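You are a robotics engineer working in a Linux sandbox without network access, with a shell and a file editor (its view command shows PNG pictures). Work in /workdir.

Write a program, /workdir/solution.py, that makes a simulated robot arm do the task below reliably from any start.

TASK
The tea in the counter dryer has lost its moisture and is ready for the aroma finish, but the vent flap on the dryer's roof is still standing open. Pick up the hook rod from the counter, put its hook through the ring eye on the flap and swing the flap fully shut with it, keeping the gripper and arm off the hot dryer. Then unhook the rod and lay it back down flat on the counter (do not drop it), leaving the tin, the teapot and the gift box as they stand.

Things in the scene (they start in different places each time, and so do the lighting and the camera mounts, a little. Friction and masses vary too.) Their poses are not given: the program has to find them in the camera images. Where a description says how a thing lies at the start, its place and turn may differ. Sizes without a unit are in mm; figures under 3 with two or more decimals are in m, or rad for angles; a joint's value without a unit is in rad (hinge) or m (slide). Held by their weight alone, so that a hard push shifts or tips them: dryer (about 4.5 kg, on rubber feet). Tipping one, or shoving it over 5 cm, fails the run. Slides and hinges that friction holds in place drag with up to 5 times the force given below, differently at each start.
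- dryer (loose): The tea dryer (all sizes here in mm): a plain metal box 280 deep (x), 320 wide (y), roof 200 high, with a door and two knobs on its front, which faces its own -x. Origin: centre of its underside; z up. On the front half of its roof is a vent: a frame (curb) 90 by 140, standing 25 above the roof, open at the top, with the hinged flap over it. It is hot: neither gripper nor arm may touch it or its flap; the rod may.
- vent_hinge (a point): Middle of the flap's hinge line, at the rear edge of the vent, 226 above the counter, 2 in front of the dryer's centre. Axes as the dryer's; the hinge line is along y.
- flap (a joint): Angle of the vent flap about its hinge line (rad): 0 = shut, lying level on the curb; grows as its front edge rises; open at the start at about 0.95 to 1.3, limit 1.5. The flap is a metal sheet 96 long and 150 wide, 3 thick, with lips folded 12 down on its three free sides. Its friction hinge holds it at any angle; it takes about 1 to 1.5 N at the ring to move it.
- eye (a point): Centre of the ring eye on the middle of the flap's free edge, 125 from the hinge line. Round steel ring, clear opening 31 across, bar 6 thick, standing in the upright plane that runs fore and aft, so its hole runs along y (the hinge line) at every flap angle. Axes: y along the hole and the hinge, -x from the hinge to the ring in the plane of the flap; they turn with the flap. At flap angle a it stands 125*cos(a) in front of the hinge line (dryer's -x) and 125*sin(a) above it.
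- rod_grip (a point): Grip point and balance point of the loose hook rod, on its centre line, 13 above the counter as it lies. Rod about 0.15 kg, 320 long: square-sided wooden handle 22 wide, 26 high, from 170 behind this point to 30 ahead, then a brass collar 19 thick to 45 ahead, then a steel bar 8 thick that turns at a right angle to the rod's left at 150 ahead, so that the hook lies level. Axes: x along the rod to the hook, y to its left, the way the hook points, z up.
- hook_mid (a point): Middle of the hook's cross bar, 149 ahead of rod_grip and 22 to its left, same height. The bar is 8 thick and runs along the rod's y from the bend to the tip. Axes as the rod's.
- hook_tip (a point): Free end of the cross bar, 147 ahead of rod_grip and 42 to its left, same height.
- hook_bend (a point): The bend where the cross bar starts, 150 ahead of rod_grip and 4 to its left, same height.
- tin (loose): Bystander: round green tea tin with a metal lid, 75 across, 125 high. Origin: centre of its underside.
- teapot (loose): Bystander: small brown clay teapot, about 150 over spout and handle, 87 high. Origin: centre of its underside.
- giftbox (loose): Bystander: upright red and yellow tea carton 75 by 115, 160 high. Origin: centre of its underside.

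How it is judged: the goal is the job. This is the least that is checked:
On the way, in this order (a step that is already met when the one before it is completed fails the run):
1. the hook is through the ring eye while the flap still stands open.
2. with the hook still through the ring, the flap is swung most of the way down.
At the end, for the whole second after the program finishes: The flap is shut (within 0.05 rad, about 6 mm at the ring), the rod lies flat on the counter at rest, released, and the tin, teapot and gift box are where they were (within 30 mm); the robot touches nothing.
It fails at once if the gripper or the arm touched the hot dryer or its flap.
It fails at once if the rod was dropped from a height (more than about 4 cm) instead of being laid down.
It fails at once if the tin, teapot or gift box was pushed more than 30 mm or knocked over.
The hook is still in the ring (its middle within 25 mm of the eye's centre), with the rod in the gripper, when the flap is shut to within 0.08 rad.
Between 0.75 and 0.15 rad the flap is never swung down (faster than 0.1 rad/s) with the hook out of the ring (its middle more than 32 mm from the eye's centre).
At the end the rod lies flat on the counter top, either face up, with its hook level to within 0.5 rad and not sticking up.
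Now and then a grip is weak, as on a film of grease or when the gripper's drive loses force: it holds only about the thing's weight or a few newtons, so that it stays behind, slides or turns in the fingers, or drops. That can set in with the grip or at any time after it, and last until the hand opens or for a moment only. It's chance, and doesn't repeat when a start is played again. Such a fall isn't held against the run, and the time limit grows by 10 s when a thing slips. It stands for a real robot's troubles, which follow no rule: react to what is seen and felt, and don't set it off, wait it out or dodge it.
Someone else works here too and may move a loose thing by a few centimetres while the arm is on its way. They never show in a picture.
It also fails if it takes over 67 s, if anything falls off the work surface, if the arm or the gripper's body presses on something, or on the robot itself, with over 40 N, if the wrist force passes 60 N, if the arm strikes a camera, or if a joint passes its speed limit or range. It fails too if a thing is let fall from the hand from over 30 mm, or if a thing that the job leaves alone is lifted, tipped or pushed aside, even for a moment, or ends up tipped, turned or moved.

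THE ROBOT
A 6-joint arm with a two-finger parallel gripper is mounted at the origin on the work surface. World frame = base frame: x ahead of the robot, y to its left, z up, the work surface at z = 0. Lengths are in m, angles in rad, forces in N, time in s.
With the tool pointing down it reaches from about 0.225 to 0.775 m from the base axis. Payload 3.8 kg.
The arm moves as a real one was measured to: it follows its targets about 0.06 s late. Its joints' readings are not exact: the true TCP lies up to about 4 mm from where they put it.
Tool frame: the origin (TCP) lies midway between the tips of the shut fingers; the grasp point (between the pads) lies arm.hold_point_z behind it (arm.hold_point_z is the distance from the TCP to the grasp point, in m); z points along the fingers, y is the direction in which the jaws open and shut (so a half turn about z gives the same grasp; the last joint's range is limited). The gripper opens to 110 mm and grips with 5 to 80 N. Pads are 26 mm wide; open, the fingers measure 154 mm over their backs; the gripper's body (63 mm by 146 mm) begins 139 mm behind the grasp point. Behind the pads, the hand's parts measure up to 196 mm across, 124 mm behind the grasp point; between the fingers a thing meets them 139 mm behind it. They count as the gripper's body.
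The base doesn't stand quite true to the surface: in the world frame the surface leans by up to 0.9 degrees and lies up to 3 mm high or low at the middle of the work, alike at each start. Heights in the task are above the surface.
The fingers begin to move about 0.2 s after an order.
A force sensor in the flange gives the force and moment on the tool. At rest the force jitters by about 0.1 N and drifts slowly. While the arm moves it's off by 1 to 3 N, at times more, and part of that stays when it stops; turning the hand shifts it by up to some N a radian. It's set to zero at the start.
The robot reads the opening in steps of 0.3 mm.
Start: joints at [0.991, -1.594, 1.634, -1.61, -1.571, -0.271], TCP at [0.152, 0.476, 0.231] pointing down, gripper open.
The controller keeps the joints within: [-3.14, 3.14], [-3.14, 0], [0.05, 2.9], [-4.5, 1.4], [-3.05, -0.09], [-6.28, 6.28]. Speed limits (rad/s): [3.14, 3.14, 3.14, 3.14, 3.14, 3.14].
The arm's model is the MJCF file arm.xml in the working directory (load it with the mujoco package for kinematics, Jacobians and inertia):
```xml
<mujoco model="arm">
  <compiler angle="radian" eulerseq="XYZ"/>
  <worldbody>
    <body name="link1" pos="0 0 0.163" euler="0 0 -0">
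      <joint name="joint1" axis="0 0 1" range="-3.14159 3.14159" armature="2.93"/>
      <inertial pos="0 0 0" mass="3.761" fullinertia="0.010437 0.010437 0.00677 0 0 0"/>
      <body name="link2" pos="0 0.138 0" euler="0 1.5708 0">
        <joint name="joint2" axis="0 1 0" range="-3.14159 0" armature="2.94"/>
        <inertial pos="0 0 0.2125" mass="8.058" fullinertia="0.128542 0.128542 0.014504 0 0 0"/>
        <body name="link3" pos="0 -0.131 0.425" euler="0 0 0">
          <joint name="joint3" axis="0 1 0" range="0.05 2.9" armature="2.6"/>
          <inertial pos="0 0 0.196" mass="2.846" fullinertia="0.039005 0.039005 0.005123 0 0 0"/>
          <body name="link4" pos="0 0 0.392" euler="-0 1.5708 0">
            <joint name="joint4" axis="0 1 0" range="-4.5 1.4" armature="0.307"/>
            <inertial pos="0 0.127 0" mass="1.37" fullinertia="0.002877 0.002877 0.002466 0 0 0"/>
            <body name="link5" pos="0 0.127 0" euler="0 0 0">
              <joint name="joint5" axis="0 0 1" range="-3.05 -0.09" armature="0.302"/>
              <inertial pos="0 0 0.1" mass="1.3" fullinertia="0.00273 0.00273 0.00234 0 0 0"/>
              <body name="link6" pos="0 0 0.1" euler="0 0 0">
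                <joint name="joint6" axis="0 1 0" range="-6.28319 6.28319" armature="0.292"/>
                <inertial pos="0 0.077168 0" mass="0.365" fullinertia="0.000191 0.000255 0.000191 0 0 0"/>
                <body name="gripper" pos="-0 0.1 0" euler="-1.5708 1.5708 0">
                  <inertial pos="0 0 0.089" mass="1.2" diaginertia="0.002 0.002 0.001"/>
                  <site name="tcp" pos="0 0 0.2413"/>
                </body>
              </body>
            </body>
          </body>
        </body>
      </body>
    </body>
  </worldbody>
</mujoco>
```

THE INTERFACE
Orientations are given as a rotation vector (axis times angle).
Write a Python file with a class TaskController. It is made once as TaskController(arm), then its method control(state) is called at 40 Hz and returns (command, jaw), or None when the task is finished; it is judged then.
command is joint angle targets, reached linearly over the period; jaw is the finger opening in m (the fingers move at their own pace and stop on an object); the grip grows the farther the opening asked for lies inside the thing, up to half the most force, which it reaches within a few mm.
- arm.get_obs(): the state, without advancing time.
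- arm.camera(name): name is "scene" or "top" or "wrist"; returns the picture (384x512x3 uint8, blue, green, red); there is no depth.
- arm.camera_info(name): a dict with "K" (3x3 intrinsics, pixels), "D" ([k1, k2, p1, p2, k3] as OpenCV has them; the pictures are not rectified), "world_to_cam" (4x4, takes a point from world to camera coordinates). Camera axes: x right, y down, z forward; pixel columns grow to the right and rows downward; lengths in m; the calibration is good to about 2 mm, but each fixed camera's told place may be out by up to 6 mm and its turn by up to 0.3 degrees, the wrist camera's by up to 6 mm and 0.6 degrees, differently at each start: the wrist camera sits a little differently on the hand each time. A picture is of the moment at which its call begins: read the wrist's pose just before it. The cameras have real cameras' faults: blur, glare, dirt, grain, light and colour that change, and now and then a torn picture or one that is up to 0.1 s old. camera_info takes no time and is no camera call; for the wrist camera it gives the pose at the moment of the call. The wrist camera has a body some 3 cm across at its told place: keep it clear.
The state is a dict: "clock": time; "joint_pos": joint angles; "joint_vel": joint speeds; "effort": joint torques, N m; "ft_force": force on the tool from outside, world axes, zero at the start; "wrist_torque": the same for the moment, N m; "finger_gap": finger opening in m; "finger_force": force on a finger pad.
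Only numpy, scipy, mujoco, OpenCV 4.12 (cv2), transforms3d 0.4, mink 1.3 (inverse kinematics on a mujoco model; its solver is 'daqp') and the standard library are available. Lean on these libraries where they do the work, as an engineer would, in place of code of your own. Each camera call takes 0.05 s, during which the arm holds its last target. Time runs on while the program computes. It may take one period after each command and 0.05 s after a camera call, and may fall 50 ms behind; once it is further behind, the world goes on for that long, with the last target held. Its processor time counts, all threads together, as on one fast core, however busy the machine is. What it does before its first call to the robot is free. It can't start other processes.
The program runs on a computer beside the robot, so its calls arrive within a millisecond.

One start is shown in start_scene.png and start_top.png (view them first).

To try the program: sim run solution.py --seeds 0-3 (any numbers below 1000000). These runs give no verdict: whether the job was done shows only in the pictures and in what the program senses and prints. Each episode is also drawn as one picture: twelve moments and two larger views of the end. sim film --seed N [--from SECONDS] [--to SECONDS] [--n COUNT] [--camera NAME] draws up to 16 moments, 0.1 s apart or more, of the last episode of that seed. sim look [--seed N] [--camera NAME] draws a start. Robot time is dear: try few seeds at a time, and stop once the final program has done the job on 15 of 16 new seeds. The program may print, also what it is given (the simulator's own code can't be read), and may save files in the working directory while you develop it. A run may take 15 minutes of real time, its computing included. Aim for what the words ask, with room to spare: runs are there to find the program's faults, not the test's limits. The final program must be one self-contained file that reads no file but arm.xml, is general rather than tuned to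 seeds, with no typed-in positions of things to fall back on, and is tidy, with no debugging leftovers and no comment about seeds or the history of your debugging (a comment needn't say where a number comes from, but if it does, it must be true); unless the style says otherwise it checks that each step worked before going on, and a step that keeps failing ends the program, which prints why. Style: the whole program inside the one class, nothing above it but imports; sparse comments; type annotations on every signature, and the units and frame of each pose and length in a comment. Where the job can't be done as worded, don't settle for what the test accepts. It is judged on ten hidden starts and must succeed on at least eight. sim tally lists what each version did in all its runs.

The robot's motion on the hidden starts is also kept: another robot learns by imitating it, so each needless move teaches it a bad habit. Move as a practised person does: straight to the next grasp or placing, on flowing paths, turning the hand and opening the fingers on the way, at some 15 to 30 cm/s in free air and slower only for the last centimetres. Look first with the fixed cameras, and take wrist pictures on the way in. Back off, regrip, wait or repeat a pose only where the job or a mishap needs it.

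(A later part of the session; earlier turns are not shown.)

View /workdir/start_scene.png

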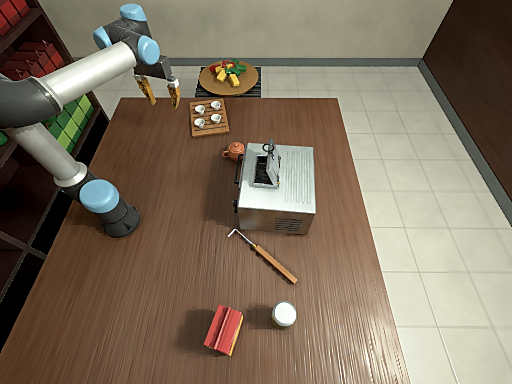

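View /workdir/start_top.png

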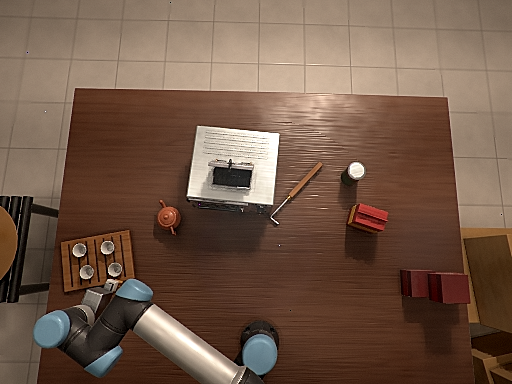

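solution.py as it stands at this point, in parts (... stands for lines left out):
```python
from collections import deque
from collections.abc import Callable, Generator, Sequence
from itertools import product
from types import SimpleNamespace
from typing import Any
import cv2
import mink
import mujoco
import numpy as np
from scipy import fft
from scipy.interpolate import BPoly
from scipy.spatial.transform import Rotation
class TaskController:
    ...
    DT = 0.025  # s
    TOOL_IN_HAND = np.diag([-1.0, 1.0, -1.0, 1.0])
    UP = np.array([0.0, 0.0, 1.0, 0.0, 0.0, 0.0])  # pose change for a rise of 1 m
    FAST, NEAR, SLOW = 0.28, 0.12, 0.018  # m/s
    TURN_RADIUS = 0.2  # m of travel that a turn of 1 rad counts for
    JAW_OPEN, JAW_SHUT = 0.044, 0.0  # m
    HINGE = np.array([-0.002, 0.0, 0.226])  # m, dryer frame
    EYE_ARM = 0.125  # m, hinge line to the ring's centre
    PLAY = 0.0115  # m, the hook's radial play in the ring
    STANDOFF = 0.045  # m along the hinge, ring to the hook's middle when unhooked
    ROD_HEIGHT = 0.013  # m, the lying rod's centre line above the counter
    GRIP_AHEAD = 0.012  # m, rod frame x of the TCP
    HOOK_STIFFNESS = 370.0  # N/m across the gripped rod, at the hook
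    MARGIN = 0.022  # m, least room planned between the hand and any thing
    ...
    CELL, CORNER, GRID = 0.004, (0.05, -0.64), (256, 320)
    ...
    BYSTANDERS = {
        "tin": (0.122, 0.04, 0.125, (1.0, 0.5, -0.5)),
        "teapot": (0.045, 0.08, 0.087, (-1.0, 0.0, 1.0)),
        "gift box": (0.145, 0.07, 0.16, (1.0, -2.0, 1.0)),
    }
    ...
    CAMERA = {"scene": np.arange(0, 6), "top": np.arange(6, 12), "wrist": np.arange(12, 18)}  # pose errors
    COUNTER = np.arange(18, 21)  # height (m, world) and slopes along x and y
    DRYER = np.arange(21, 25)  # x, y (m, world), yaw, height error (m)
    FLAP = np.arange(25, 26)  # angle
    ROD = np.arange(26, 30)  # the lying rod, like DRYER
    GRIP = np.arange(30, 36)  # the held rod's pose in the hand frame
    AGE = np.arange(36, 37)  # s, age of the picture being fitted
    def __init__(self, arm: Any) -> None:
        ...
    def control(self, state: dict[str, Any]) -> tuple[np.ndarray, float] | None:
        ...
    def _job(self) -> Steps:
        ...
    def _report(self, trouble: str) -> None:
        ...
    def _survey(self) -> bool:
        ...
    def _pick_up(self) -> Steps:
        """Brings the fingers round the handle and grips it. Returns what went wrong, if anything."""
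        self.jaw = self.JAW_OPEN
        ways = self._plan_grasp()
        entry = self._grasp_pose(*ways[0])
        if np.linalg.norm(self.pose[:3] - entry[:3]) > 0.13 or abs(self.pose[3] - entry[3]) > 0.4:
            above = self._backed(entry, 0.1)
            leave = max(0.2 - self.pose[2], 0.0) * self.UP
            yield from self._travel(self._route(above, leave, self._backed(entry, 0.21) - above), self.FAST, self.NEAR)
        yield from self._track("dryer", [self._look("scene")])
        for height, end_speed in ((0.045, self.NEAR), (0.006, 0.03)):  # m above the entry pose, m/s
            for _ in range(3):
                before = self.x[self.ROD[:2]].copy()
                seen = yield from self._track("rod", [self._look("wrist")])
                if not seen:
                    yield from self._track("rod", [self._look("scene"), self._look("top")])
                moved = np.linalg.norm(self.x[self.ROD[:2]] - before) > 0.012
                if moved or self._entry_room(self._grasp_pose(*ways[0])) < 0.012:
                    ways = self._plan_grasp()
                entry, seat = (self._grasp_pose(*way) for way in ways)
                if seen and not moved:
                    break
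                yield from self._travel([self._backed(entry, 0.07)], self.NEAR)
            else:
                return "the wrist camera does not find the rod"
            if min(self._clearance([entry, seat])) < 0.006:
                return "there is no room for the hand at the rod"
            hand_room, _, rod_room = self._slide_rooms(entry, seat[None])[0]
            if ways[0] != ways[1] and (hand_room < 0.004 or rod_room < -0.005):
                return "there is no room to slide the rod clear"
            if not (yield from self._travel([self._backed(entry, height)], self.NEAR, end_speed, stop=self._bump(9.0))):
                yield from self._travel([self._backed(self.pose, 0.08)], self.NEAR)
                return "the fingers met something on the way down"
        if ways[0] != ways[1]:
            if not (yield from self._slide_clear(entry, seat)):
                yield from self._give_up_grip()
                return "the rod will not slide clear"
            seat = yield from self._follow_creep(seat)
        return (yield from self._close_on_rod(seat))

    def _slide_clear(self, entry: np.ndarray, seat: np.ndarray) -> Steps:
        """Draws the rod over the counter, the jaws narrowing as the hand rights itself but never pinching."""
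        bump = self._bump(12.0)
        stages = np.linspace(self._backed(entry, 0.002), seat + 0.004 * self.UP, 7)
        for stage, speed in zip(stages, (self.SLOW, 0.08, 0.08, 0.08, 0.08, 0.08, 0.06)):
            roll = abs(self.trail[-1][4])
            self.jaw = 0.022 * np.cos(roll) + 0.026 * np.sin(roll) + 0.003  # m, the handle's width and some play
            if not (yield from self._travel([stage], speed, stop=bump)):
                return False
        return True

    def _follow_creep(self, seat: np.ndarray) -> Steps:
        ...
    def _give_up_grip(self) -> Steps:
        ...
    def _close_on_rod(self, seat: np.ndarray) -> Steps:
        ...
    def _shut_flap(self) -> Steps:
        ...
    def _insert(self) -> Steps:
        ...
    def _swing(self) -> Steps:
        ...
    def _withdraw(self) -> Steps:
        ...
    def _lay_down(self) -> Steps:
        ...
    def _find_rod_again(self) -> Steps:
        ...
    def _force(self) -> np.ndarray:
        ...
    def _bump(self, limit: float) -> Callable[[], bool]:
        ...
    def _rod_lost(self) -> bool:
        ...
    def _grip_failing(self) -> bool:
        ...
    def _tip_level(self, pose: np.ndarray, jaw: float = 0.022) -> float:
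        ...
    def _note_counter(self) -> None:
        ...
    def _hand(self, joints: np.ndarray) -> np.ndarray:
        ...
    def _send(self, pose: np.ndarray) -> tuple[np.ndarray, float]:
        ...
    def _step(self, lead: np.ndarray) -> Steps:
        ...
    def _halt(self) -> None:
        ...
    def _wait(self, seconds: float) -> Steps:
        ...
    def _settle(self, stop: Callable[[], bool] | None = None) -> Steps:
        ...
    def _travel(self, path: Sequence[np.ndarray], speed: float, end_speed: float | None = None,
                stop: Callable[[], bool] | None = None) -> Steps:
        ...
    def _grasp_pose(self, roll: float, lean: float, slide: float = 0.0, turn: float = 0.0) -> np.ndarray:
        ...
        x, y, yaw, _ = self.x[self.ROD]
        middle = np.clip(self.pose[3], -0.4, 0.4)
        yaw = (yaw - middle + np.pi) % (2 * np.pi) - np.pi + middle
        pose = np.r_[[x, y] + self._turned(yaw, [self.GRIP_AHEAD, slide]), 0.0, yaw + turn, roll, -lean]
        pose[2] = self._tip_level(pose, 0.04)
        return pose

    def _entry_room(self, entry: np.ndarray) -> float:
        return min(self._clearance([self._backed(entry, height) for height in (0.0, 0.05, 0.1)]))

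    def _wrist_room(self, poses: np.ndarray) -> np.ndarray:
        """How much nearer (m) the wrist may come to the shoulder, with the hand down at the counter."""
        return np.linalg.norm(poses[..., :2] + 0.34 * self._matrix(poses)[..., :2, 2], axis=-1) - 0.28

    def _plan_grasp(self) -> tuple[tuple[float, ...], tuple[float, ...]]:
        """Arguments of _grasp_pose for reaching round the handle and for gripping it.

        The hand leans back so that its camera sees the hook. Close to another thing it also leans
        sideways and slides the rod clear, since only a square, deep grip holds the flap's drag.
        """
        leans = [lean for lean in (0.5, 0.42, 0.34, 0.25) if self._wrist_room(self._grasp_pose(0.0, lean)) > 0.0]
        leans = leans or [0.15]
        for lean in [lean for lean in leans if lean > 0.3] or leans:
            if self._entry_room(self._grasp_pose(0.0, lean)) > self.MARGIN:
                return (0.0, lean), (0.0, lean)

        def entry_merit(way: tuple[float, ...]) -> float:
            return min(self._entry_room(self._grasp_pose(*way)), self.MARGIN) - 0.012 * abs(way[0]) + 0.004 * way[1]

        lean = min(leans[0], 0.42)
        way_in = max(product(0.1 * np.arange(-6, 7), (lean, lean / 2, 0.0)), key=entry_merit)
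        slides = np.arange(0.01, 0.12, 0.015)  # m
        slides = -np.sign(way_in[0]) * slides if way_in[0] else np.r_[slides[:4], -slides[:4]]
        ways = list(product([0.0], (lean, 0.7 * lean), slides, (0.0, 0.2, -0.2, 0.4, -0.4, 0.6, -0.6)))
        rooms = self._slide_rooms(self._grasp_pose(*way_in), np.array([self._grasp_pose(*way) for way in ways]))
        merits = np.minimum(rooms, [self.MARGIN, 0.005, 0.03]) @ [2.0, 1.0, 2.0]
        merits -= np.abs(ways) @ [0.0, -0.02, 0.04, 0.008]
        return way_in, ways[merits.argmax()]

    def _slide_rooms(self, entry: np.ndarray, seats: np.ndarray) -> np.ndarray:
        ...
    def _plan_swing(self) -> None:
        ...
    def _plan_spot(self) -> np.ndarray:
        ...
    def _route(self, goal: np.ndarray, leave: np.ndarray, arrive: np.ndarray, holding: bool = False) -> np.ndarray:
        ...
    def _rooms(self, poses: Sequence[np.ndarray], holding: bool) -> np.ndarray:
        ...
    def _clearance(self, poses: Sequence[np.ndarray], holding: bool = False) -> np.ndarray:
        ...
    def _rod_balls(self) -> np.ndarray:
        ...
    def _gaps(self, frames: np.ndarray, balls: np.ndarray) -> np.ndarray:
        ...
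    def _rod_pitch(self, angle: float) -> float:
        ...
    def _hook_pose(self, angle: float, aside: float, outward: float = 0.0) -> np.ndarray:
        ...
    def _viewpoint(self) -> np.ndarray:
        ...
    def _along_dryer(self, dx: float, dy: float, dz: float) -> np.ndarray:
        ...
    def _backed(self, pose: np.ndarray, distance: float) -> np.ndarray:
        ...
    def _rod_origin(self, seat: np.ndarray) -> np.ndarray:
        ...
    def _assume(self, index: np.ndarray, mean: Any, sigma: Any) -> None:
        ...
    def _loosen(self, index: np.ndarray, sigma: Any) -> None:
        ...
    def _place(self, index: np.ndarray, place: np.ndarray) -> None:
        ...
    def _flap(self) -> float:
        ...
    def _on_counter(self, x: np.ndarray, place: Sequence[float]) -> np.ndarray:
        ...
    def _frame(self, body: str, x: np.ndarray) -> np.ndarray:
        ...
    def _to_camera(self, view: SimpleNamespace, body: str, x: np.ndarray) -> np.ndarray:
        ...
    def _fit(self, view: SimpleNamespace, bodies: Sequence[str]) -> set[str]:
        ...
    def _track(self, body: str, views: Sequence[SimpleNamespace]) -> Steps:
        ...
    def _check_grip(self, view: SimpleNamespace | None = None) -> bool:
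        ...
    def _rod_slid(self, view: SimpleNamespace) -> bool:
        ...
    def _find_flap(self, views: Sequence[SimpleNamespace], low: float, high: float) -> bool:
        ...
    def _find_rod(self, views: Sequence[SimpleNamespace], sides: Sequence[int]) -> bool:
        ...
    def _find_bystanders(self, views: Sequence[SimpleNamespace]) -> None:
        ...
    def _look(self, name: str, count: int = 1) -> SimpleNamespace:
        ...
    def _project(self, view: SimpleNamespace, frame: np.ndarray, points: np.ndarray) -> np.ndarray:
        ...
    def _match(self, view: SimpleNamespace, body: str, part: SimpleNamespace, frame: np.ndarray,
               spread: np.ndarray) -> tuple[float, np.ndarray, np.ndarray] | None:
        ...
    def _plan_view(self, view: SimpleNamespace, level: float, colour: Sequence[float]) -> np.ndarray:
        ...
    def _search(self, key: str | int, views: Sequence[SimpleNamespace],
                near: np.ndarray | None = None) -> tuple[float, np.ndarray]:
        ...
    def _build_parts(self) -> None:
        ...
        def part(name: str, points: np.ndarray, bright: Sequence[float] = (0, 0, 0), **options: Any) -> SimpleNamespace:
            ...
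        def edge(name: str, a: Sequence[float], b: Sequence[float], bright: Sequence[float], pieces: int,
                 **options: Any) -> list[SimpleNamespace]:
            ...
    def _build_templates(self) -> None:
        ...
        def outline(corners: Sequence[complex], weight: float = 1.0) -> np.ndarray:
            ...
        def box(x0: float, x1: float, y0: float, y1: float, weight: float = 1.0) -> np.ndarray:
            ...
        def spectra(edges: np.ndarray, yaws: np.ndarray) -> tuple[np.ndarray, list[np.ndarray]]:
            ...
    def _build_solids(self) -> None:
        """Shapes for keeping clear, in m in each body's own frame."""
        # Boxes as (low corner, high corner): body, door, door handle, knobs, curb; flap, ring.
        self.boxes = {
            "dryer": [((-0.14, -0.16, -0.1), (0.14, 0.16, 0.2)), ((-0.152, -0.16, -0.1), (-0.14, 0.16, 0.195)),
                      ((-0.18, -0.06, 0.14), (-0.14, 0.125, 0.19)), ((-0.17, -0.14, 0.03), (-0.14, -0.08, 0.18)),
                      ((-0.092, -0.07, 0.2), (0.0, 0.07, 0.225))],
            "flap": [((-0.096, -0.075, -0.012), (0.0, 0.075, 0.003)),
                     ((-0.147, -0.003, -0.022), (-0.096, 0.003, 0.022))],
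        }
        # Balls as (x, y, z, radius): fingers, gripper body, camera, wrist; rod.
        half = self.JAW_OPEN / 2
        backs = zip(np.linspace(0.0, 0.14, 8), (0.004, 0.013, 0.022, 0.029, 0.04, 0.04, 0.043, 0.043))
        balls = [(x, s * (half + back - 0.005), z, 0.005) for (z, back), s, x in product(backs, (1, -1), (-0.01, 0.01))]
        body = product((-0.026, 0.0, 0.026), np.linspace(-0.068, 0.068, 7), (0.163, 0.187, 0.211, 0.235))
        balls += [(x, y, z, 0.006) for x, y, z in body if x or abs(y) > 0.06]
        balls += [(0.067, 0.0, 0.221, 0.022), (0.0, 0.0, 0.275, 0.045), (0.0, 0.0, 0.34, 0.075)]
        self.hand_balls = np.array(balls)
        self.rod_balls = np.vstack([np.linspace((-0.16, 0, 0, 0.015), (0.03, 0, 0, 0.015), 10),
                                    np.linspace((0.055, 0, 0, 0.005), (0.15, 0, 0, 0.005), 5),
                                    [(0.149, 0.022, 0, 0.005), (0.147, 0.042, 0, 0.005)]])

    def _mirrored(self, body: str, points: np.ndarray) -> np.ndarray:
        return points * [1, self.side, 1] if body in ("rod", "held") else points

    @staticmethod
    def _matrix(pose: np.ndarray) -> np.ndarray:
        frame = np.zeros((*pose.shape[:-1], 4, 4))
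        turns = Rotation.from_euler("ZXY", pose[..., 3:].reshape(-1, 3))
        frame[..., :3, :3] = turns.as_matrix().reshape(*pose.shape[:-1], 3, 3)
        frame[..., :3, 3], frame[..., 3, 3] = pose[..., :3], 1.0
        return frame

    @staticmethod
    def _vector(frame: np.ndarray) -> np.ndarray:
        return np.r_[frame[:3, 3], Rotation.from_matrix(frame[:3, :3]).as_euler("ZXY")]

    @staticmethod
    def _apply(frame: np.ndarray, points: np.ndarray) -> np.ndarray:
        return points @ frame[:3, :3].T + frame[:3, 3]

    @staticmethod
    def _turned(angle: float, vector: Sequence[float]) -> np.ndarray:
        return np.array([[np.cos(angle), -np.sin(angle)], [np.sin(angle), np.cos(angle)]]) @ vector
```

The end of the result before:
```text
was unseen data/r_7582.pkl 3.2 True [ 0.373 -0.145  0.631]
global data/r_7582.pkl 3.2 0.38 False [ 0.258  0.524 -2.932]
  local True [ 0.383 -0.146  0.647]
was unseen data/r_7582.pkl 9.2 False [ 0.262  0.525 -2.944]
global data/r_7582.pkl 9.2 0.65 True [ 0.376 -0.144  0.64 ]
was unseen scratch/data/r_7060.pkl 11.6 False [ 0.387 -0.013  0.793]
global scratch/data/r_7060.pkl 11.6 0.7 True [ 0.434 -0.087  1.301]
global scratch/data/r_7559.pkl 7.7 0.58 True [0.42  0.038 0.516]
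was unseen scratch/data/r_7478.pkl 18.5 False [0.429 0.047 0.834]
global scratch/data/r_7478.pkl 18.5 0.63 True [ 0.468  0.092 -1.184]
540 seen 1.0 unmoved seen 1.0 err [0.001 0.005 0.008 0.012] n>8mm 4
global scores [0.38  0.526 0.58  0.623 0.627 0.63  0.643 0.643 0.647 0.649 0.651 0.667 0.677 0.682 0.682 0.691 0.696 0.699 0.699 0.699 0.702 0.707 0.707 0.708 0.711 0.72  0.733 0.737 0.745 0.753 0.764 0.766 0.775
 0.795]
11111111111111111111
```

```bash
cd /workdir && sed -n '/def _track/,/def _check_grip/p;/def _find_rod(/,/def _find_byst/p' solution.py; sim run solution.py --seeds 400-407 | grep -v drawn; sim tally | tail -1
```

```text
    def _track(self, body: str, views: Sequence[SimpleNamespace]) -> Steps:
        """Refits the dryer or the lying rod, following it if it was moved. Returns whether it was seen."""
        index = self.DRYER if body == "dryer" else self.ROD
        score, place = self._search(body if body == "dryer" else self.side, views, self.x[index[:3]])
        yield from self._step(self.trail[-1])
        moved = np.linalg.norm(place[:2] - self.x[index[:2]]) > 0.014 or abs(place[2] - self.x[index[2]]) > 0.08
        x, cov = self.x, self.cov
        most = 0
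        for start in [place, None] if moved and score > (0.3 if body == "dryer" else 0.15) else [None]:
            best = self.x, self.cov
            self.x, self.cov = x.copy(), cov.copy()
            if start is None:
                self._loosen(index, [0.003, 0.003, 0.015, 0.0])
            else:
                self._place(index, start)
            seen = set().union(*(self._fit(view, [body, "flap"] if body == "dryer" else [body]) for view in views))
            found = "roof" in seen if body == "dryer" else len(seen - {"end"}) >= 3
            if found and len(seen) > most:
                most = len(seen)
            else:
                self.x, self.cov = best
        return most > 0

    def _check_grip(self, view: SimpleNamespace | None = None) -> bool:
    def _find_rod(self, views: Sequence[SimpleNamespace], sides: Sequence[int]) -> bool:
        (score, place), side = max(((self._search(side, views), side) for side in sides), key=lambda f: f[0][0])
        before = self.x.copy(), self.cov.copy(), self.side
        self.side = side
        self._place(self.ROD, place)
        seen = set().union(*(self._fit(view, ["rod"]) for view in views))
        if score > 0.3 and len(seen) >= 4 and "shaft" in seen:
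            return True
        self.x, self.cov, self.side = before
        return False

    def _find_bystanders(self, views: Sequence[SimpleNamespace]) -> None:
seed 400: ran (18.64 s, 0.19 s of it while the program computed)
  peaks (forces smoothed over 0.04 s; joint_speed as a share of its limit): {'wrist_N': 8.89, 'joint_speed': 0.76}
  printed:
    Done: the flap is shut and the rod lies on the counter.
seed 401: ran (18.64 s, 0.19 s of it while the program computed)
  peaks (forces smoothed over 0.04 s; joint_speed as a share of its limit): {'wrist_N': 13.92, 'joint_speed': 0.66}; upsets: ['rod was moved 19 mm at 1.9 s']
  printed:
    Done: the flap is shut and the rod lies on the counter.
seed 402: ran (18.39 s, 0.17 s of it while the program computed)
  peaks (forces smoothed over 0.04 s; joint_speed as a share of its limit): {'wrist_N': 8.6, 'joint_speed': 0.76}; upsets: ['rod was moved 20 mm at 2.4 s']
  printed:
    Done: the flap is shut and the rod lies on the counter.
seed 403: ran (20.79 s, 0.19 s of it while the program computed)
  peaks (forces smoothed over 0.04 s; joint_speed as a share of its limit): {'wrist_N': 10.2, 'joint_speed': 0.61}; upsets: ['rod was moved 28 mm at 2.6 s']
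  printed:
    Done: the flap is shut and the rod lies on the counter.
seed 404: ran (5.9 s, 0.2 s of it while the program computed)
  peaks (forces smoothed over 0.04 s; joint_speed as a share of its limit): {'wrist_N': 3.09, 'joint_speed': 0.52}; upsets: ['rod was moved 27 mm at 2.3 s']
  printed:
    Mishap at 3.6 s: there is no room for the hand at the rod.
    Mishap at 4.1 s: there is no room for the hand at the rod.
    Mishap at 4.3 s: there is no room for the hand at the rod.
    Mishap at 4.5 s: there is no room for the hand at the rod.
    Stopping: the job keeps failing.
seed 405: ran (19.42 s, 0.19 s of it while the program computed)
  peaks (forces smoothed over 0.04 s; joint_speed as a share of its limit): {'wrist_N': 6.0, 'joint_speed': 0.66}
  printed:
    Done: the flap is shut and the rod lies on the counter.
seed 406: ran (17.81 s, 0.13 s of it while the program computed)
  peaks (forces smoothed over 0.04 s; joint_speed as a share of its limit): {'wrist_N': 7.57, 'joint_speed': 0.76}
  printed:
    Done: the flap is shut and the rod lies on the counter.
seed 407: ran (17.43 s, 0.13 s of it while the program computed)
  peaks (forces smoothed over 0.04 s; joint_speed as a share of its limit): {'wrist_N': 10.2, 'joint_speed': 0.72}
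  printed:
    Done: the flap is shut and the rod lies on the counter.
8 run
version 19, solution.py as it stands: 8 runs, on seeds 400-407; peak wrist force 14 N, highest fall 0 mm, largest shift of a thing to be left alone 0 mm
```

```bash
cd /workdir && cp solution.py scratch/v19.py; cp pics/film_*_404.png pics/z2.png; python scratch/mk.py; sim run dbg.py --seeds 404 | tee /tmp/o; f=$(grep -o 'data/r_[0-9]*.pkl' /tmp/o); cat > scratch/b404.py <<'E'
import pickle,sys,numpy as np,cv2
src=open('scratch/trk.py').read().split('res=[]')[0];exec(src)
r=pickle.load(open(sys.argv[1],'rb'));c.hand_to_camera=r['h2c']
Q=[q for q in r['fits'] if q['bodies']==['rod']]
c.x=Q[1]['x'].copy();c._find_bystanders([view(v) for v in r['views'][:2]]);print(c.bystanders)
for q in Q[1:5]:
    c.x=q['x'].copy();c.pose=[l for l in r['log'] if l['clock']<=q['t']+1e-6][-1]['cmd'];w=c._plan_grasp();e,s=[c._grasp_pose(*k) for k in w]
    print(round(q['t'],1),c.x[21:24],c.x[26:29],q['seen'],np.round(w[0],2),np.round(w[1],3),'rooms',c._rooms([e,s],False).ravel(),c._slide_rooms(e,s[None]),'rod in dryer',c._vector(np.linalg.inv(c._frame('dryer',c.x))@c._frame('rod',c.x))[[0,1,3]])
E
PYTHONPATH=scratch:.:$PYTHONPATH python scratch/b404.py $f
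```

View /workdir/pics/z2.png

```text
seed 404: ran (5.87 s, 0.17 s of it while the program computed)
  peaks (forces smoothed over 0.04 s; joint_speed as a share of its limit): {'wrist_N': 3.1, 'joint_speed': 0.52}; upsets: ['rod was moved 27 mm at 2.3 s']
  printed:
    Mishap at 3.6 s: there is no room for the hand at the rod.
    Mishap at 4.0 s: there is no room for the hand at the rod.
    Mishap at 4.3 s: there is no room for the hand at the rod.
    Mishap at 4.5 s: there is no room for the hand at the rod.
    Stopping: the job keeps failing.
    data/r_7512.pkl flap0 1.21 end 1.206 
seed 404 drawn, picture: /workdir/pics/film_100_404.png
1 run
[(array([ 0.626, -0.432]), 0.04, 0.125), (array([ 0.478, -0.388]), 0.08, 0.087), (array([0.45 , 0.392]), 0.07, 0.16)]
0.0 [0.751 0.02  0.032] [0.55  0.041 1.637] {'end', 'collar', 'handle', 'hook', 'shaft'} [-0.6   0.42] [0.    0.42  0.085 0.   ] rooms [0.024 0.03  0.151 0.151] [[0.028 0.014 0.132]] rod in dryer [-0.2    0.028  1.605]
2.8 [0.751 0.02  0.033] [0.575 0.027 1.622] {'shaft', 'handle', 'hook', 'collar'} [-0.6  0. ] [ 0.     0.42   0.115 -0.4  ] rooms [0.002 0.06  0.2   0.152] [[0.016 0.008 0.143]] rod in dryer [-0.176  0.013  1.589]
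2.8 [0.751 0.02  0.032] [0.55  0.041 1.637] set() [-0.6   0.42] [0.    0.42  0.085 0.   ] rooms [0.024 0.03  0.151 0.151] [[0.028 0.014 0.132]] rod in dryer [-0.201  0.028  1.605]
3.6 [0.751 0.02  0.033] [0.572 0.026 1.629] {'shaft', 'handle', 'hook', 'collar'} [-0.6  0. ] [ 0.     0.42   0.115 -0.2  ] rooms [0.004 0.05  0.203 0.153] [[0.018 0.005 0.146]] rod in dryer [-0.178  0.012  1.596]
```

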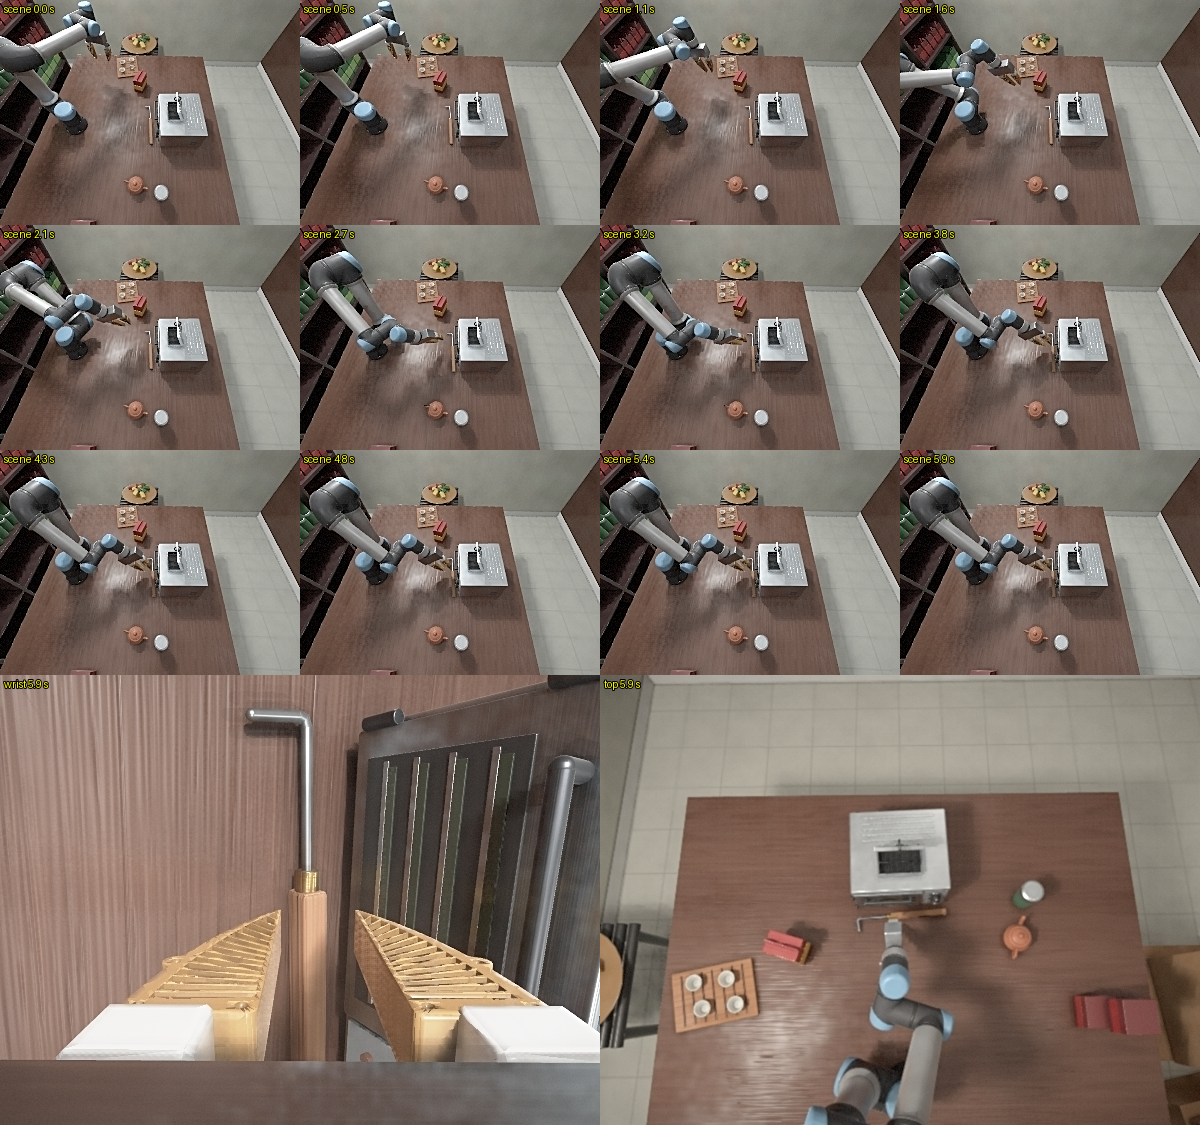

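```bash
cd /workdir && python - <<'E'
s=open('solution.py').read()
def rep(a,b):
    global s
    assert s.count(a)==1,a
    s=s.replace(a,b)
rep('''            if min(self._clearance([entry, seat])) < 0.006:
                return "there is no room for the hand at the rod"
            hand_room, _, rod_room = self._slide_rooms(entry, seat[None])[0]
''','''            if self._entry_room(entry) < 0.008:
                drawn = yield from self._draw_out(entry)
                return "the handle had to be drawn out first" if drawn else "there is no room for the hand at the rod"
            hand_room, _, rod_room = self._slide_rooms(entry, seat[None])[0]
''')
rep('''    def _slide_clear(self''','''    def _draw_out(self, entry: np.ndarray) -> Steps:
        """Draws the rod out by its thin shaft when no finger fits behind the handle. Returns whether it did."""
        jaw, away = 0.024, -np.sign(entry[4])  # m, and +1 for the rod's left
        shaft = np.r_[entry[:2] + self._turned(entry[3], [0.055, 0.0]), entry[2:5], 0.0]
        shaft[2] = self._tip_level(shaft, jaw)
        way_in = np.array([self._backed(shaft, height) for height in (0.06, 0.03, 0.001)])
        shift = np.r_[self._turned(entry[3], [0.0, 0.04 * away]), np.zeros(4)]  # m, world
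        hand_room = self._gaps(self._matrix(np.vstack([way_in, shaft + shift])), self._hand_balls(jaw)).min()
        if not away or hand_room < 0.005 or self._slide_rooms(entry, (entry + shift)[None])[0, 2] < -0.005:
            return False
        self.jaw = jaw
        yield from self._travel(way_in[:1], self.NEAR)
        drawn = yield from self._travel(way_in[1:], self.NEAR, self.SLOW, stop=self._bump(6.0))
        if drawn:
            self.jaw = 0.013
            yield from self._wait(0.3)
            drawn = yield from self._travel([way_in[-1] + shift], 0.06, stop=self._bump(12.0))
        if drawn:
            self._place(self.ROD, self.x[self.ROD[:3]] + [*0.8 * shift[:2], 0.15 * away])
        self.jaw = self.JAW_OPEN if drawn else jaw
        yield from self._wait(0.3)
        yield from self._travel([self._backed(self.trail[-1], 0.08)], self.NEAR)
        self.jaw = self.JAW_OPEN
        yield from self._wait(0.0 if drawn else 0.4)
        return drawn

    def _slide_clear(self''')
rep('''            return min(self._entry_room(self._grasp_pose(*way)), self.MARGIN) - 0.012 * abs(way[0]) + 0.004 * way[1]
''','''            rooms = np.minimum(self._entry_rooms(self._grasp_pose(*way)), self.MARGIN)
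            return rooms.min() + 0.3 * rooms.mean() - 0.015 * abs(way[0]) + 0.005 * way[1]
''')
rep('''    def _entry_room(self, entry: np.ndarray) -> float:
        return min(self._clearance([self._backed(entry, height) for height in (0.0, 0.05, 0.1)]))
''','''    def _entry_rooms(self, entry: np.ndarray) -> np.ndarray:
        """Room (m) for the hand at an entry pose and on the way down to it."""
        return self._clearance([self._backed(entry, height) for height in (0.0, 0.05, 0.1)])
''')
rep("self._entry_room(self._grasp_pose(*ways[0])) < 0.012","min(self._entry_rooms(self._grasp_pose(*ways[0]))) < 0.012")
rep("self._entry_room(entry) < 0.008","min(self._entry_rooms(entry)) < 0.008")
rep("self._entry_room(self._grasp_pose(0.0, lean)) > self.MARGIN","min(self._entry_rooms(self._grasp_pose(0.0, lean))) > self.MARGIN")
a=s.index("        # Balls as (x, y, z, radius): fingers");b=s.index("        self.rod_balls = np.vstack")
s=s[:a]+"        # Balls as (x, y, z, radius).\n        self.hand_balls = self._hand_balls(self.JAW_OPEN)\n"+s[b:]
rep('''    def _mirrored(self''','''    @staticmethod
    def _hand_balls(jaw: float) -> np.ndarray:
        """Balls (m, hand frame) that outline the fingers at an opening (m), the body, camera and wrist."""
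        backs = zip(np.linspace(0.0, 0.14, 8), jaw / 2 + np.array([0.004, 0.013, 0.022, 0.029, 0.04, 0.04, 0.043, 0.043]))
        balls = [(x, s * (back - 0.005), z, 0.005) for (z, back), s, x in product(backs, (1, -1), (-0.01, 0.01))]
        body = product((-0.026, 0.0, 0.026), np.linspace(-0.068, 0.068, 7), (0.163, 0.187, 0.211, 0.235))
        balls += [(x, y, z, 0.006) for x, y, z in body if x or abs(y) > 0.06]
        return np.array(balls + [(0.067, 0.0, 0.221, 0.022), (0.0, 0.0, 0.275, 0.045), (0.0, 0.0, 0.34, 0.075)])

    def _mirrored(self''')
rep('''        backs = zip(np.linspace(0.0, 0.14, 8), jaw / 2 + np.array([0.004, 0.013, 0.022, 0.029, 0.04, 0.04, 0.043, 0.043]))
''','''        thickness = np.array([0.004, 0.013, 0.022, 0.029, 0.04, 0.04, 0.043, 0.043])
        backs = zip(np.linspace(0.0, 0.14, 8), jaw / 2 + thickness)
''')
open('solution.py','w').write(s)
E
awk 'length>120' solution.py; grep -n '_entry_room\b' solution.py; OMP_NUM_THREADS=1 python scratch/syn.py 1000 | head -18
cat > scratch/tight.py <<'E'
import sys,numpy as np
sys.path[:0]=['.']
from solution import TaskController as TC
np.set_printoptions(precision=3,suppress=True,linewidth=200)
c=TC(None);g=np.random.default_rng(0);U=g.uniform;n=0
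while n<40:
    c.x[:]=0;c.x[c.DRYER]=.75,0,0,0;c.x[25]=1.1;c.x[c.ROD]=.61-U(.024,.046),U(-.15,.15),g.choice([-1,1])*(1.57+U(-.2,.2)),0;c.bystanders=[]
    if c._gaps(c._frame('rod',c.x)[None],c._rod_balls())[0,0]<-.002:continue
    c.pose=np.array([.5,0,.2,c.x[28],0,0]);w=c._plan_grasp();e,s=[c._grasp_pose(*k) for k in w];n+=1
    sh=np.r_[e[:2]+c._turned(e[3],[.055,0]),e[2:5],0];sh[2]=c._tip_level(sh,.024)
    W=np.array([c._backed(sh,h) for h in(.06,.03,.001)])
    mid=np.linspace(c._backed(e,.07),W[0],5)
    print('%.3f'%(.61-c.x[26]),c.x[27:29],np.round(w[0],2),c._entry_rooms(e),c._slide_rooms(e,s[None])[0],'shaft',c._gaps(c._matrix(W),c._hand_balls(.024))[0],'%.3f'%c._clearance(mid).min())
E
python scratch/tight.py | sort
```

```text
cols hand-dryer hand-by rod-dryer rod-by; slides 0.336 tmax 0.036 wrist 0.001
approach min [0.005 0.014 9.    9.   ] 2% [0.02  0.026 9.    9.   ]
slide min [-0.015 -0.008  0.003  0.012] 2% [0.017 0.024 0.01  0.019]
lift min [-0.015 -0.001 -0.007 -0.003] 2% [0.024 0.031 0.009 0.023]
lay min [0.07  0.026 0.013 0.015] 2% [0.071 0.041 0.014 0.039]
12 tight of 1000
[0.037 0.1   0.1   0.1   0.003 0.1   0.015 0.061 0.042 0.1   0.035 0.071 0.074 0.089 0.014 0.1  ] [0. 0.] [ 0.     0.294  0.055 -0.6  ] [0.015 0.065] 0.071 0.029 0.102
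[ 0.019  0.1    0.1    0.1   -0.006  0.1    0.028  0.1    0.039  0.1    0.036  0.1    0.074  0.053  0.016  0.076] [0. 0.] [ 0.     0.294  0.055 -0.6  ] [0.028 0.114] 0.059 0.029 0.027
[ 0.023  0.1    0.1    0.1    0.023  0.1    0.025  0.1    0.031  0.1   -0.004  0.08   0.075  0.067  0.015  0.075] [0.  0.5] [0.  0.5] [0.025 0.219] 0.063 0.001 0.046
[ 0.023  0.033  0.1    0.1    0.015  0.015  0.003  0.017  0.019  0.02  -0.007  0.01   0.074  0.072  0.017  0.073] [-0.4   0.21] [0.    0.294 0.085 0.6  ] [0.012 0.017] 0.073 0.029 0.027
[ 0.1    0.1    0.1    0.1    0.1    0.1    0.034  0.1    0.042  0.1   -0.003  0.1    0.072  0.073  0.017  0.074] [0.  0.5] [0.  0.5] [0.034 0.154] 0.142 0.001 0.049
[0.007 0.068 0.1   0.1   0.008 0.034 0.011 0.051 0.061 0.035 0.038 0.051 0.075 0.1   0.015 0.1  ] [0.2  0.42] [ 0.     0.42  -0.085  0.   ] [0.011 0.081] 0.042 0.033 0.02
[ 0.019  0.1    0.1    0.1   -0.003  0.1    0.008  0.1    0.029  0.1    0.038  0.1    0.074  0.1    0.016  0.1  ] [0. 0.] [ 0.     0.294 -0.055  0.4  ] [0.008 0.142] 0.063 0.03 0.015
[0.023 0.1   0.1   0.1   0.005 0.1   0.02  0.098 0.019 0.1   0.039 0.098 0.074 0.1   0.017 0.1  ] [0. 0.] [ 0.     0.294 -0.055  0.   ] [0.02  0.104] 0.07 0.032 0.03
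[0.005 0.1   0.1   0.1   0.008 0.1   0.011 0.1   0.086 0.1   0.036 0.1   0.075 0.1   0.016 0.1  ] [0.2  0.42] [ 0.     0.42  -0.115  0.   ] [0.011 0.222] 0.041 0.028 0.034
[ 0.1    0.069  0.1    0.1    0.1    0.069  0.033  0.1    0.054  0.07  -0.007  0.1    0.082  0.041  0.015  0.041] [0.  0.5] [0.  0.5] [0.033 0.125] 0.171 0.001 0.084
[ 0.1    0.069  0.1    0.1    0.1    0.069  0.033  0.1    0.042  0.086 -0.004  0.1    0.075  0.1    0.017  0.1  ] [0.  0.5] [0.  0.5] [0.033 0.107] 0.141 0.001 0.04
[ 0.022  0.029  0.1    0.1   -0.015 -0.008  0.015  0.016 -0.015 -0.001  0.027 -0.003  0.074  0.1    0.016  0.1  ] [0.6 0. ] [ 0.     0.294 -0.04  -0.4  ] [0.015 0.02 ] 0.043 0.03 0.016
0.027 [0.066 1.58 ] [-0.6  0. ] [-0.007  0.008  0.027] [0.007 0.005 0.296] shaft [0.023 0.013 0.002] 0.014
0.029 [-0.041 -1.537] [0.6  0.21] [-0.007  0.009  0.028] [0.01  0.012 0.291] shaft [ 0.016 -0.001 -0.012] 0.008
0.030 [0.061 1.421] [-0.6   0.42] [-0.007  0.009  0.027] [0.014 0.01  0.238] shaft [ 0.016  0.009 -0.007] 0.008
0.031 [-0.094  1.639] [-0.5  0. ] [-0.016  0.002  0.024] [-0.003  0.007  0.277] shaft [0.016 0.011 0.005] 0.007
0.032 [-0.126  1.631] [-0.6   0.42] [-0.014  0.006  0.034] [-0.     0.012  0.276] shaft [0.027 0.012 0.006] 0.017
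0.032 [0.021 1.499] [-0.6   0.21] [-0.004  0.012  0.03 ] [0.011 0.007 0.328] shaft [0.021 0.013 0.001] 0.013
0.033 [-0.09  -1.406] [0.6  0.42] [-0.016  0.006  0.034] [0.001 0.012 0.325] shaft [ 0.016  0.003 -0.002] 0.008
0.033 [0.123 1.387] [-0.6   0.42] [-0.004  0.013  0.03 ] [0.017 0.021 0.231] shaft [0.037 0.022 0.013] 0.019
0.033 [0.123 1.595] [-0.6  0. ] [-0.002  0.014  0.033] [0.013 0.01  0.318] shaft [0.046 0.031 0.019] 0.022
0.034 [ 0.124 -1.736] [0.6 0. ] [0.001 0.016 0.034] [0.015 0.019 0.3  ] shaft [0.038 0.026 0.018] 0.023
0.034 [0.089 1.391] [-0.6   0.42] [-0.003  0.014  0.031] [0.018 0.019 0.229] shaft [ 0.029  0.012 -0.002] 0.014
0.035 [-0.022 -1.618] [0.6 0. ] [0.001 0.016 0.035] [0.015 0.005 0.335] shaft [ 0.028  0.011 -0.002] 0.019
0.035 [0.076 1.56 ] [-0.6  0. ] [0.001 0.016 0.035] [0.014 0.004 0.336] shaft [0.031 0.02  0.009] 0.021
0.036 [-0.072 -1.467] [0.5  0.42] [-0.009  0.001  0.022] [0.004 0.016 0.333] shaft [ 0.014  0.    -0.01 ] 0.006
0.037 [-0.06  1.45] [-0.6   0.21] [0.001 0.016 0.034] [0.014 0.014 0.303] shaft [0.022 0.013 0.002] 0.013
0.037 [-0.091  1.693] [-0.4  0. ] [-0.012  0.     0.016] [-0.005  0.008  0.265] shaft [ 0.01   0.006 -0.003] -0.000
0.037 [-0.092  1.579] [-0.6  0. ] [-0.012  0.013  0.038] [0.007 0.012 0.28 ] shaft [0.032 0.02  0.012] 0.023
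0.037 [-0.138 -1.598] [0.4 0. ] [-0.005  0.     0.02 ] [-0.005  0.007  0.347] shaft [0.046 0.038 0.027] 0.008
0.038 [ 0.128 -1.752] [0.6 0. ] [0.004 0.02  0.038] [0.018 0.022 0.294] shaft [0.042 0.029 0.023] 0.027
0.038 [-0.069 -1.377] [0.5  0.42] [-0.004  0.006  0.024] [0.005 0.015 0.318] shaft [ 0.01  -0.003 -0.014] 0.002
0.039 [ 0.096 -1.708] [0.6 0. ] [0.006 0.021 0.039] [0.017 0.016 0.299] shaft [0.042 0.029 0.022] 0.028
0.039 [ 0.097 -1.729] [0.6 0. ] [0.005 0.02  0.038] [0.017 0.015 0.296] shaft [0.042 0.029 0.023] 0.027
0.039 [-0.055 -1.654] [0.6  0.42] [-0.002  0.011  0.035] [0.012 0.013 0.301] shaft [0.033 0.016 0.004] 0.022
0.039 [0.045 1.526] [-0.6   0.21] [0.003 0.019 0.037] [0.017 0.009 0.325] shaft [0.031 0.019 0.01 ] 0.021
0.040 [-0.097 -1.587] [0.6 0. ] [-0.008  0.016  0.044] [0.01  0.012 0.341] shaft [0.033 0.019 0.011] 0.024
0.040 [-0.145 -1.575] [0.4 0. ] [0.001 0.006 0.024] [-0.001  0.013  0.341] shaft [0.053 0.044 0.033] 0.012
0.040 [0.034 1.381] [-0.6   0.42] [0.003 0.02  0.036] [0.022 0.013 0.256] shaft [0.02  0.012 0.   ] 0.011
0.040 [0.108 1.469] [-0.6   0.21] [0.005 0.02  0.038] [0.018 0.03  0.326] shaft [0.043 0.026 0.01 ] 0.026
0.041 [0.021 1.527] [-0.6   0.21] [0.005 0.021 0.039] [0.018 0.01  0.314] shaft [0.033 0.02  0.012] 0.023
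0.042 [ 0.086 -1.721] [0.6 0. ] [0.008 0.024 0.042] [0.019 0.016 0.295] shaft [0.045 0.032 0.025] 0.030
0.042 [-0.035  1.5  ] [-0.6   0.21] [0.007 0.022 0.04 ] [0.019 0.018 0.299] shaft [0.032 0.02  0.011] 0.023
0.043 [-0.124 -1.653] [0.6 0. ] [-0.005  0.019  0.047] [0.014 0.004 0.345] shaft [0.053 0.043 0.03 ] 0.030
0.043 [-0.132  1.522] [-0.5   0.42] [-0.008  0.011  0.035] [0.009 0.023 0.28 ] shaft [0.02  0.011 0.   ] 0.011
0.043 [0.04  1.435] [-0.6   0.42] [0.006 0.022 0.04 ] [0.021 0.024 0.326] shaft [0.028 0.017 0.007] 0.018
0.043 [0.06  1.488] [-0.6   0.21] [0.007 0.023 0.041] [0.02  0.017 0.33 ] shaft [0.033 0.021 0.011] 0.024
0.044 [-0.082 -1.485] [0.6  0.21] [-0.005  0.018  0.046] [0.013 0.023 0.327] shaft [ 0.028  0.012 -0.001] 0.020
0.044 [-0.13   1.707] [-0.6  0. ] [-0.004  0.021  0.048] [0.015 0.022 0.256] shaft [0.042 0.025 0.014] 0.032
0.045 [-0.04   1.412] [-0.6   0.42] [0.008 0.024 0.041] [0.022 0.021 0.313] shaft [0.027 0.016 0.007] 0.018
0.045 [-0.105  1.759] [-0.6  0. ] [-0.003  0.021  0.049] [0.015 0.016 0.25 ] shaft [0.05  0.036 0.03 ] 0.032
0.046 [ 0.135 -1.673] [0.5  0.42] [0.009 0.018 0.034] [0.024 0.025 0.296] shaft [0.032 0.022 0.021] 0.020
```

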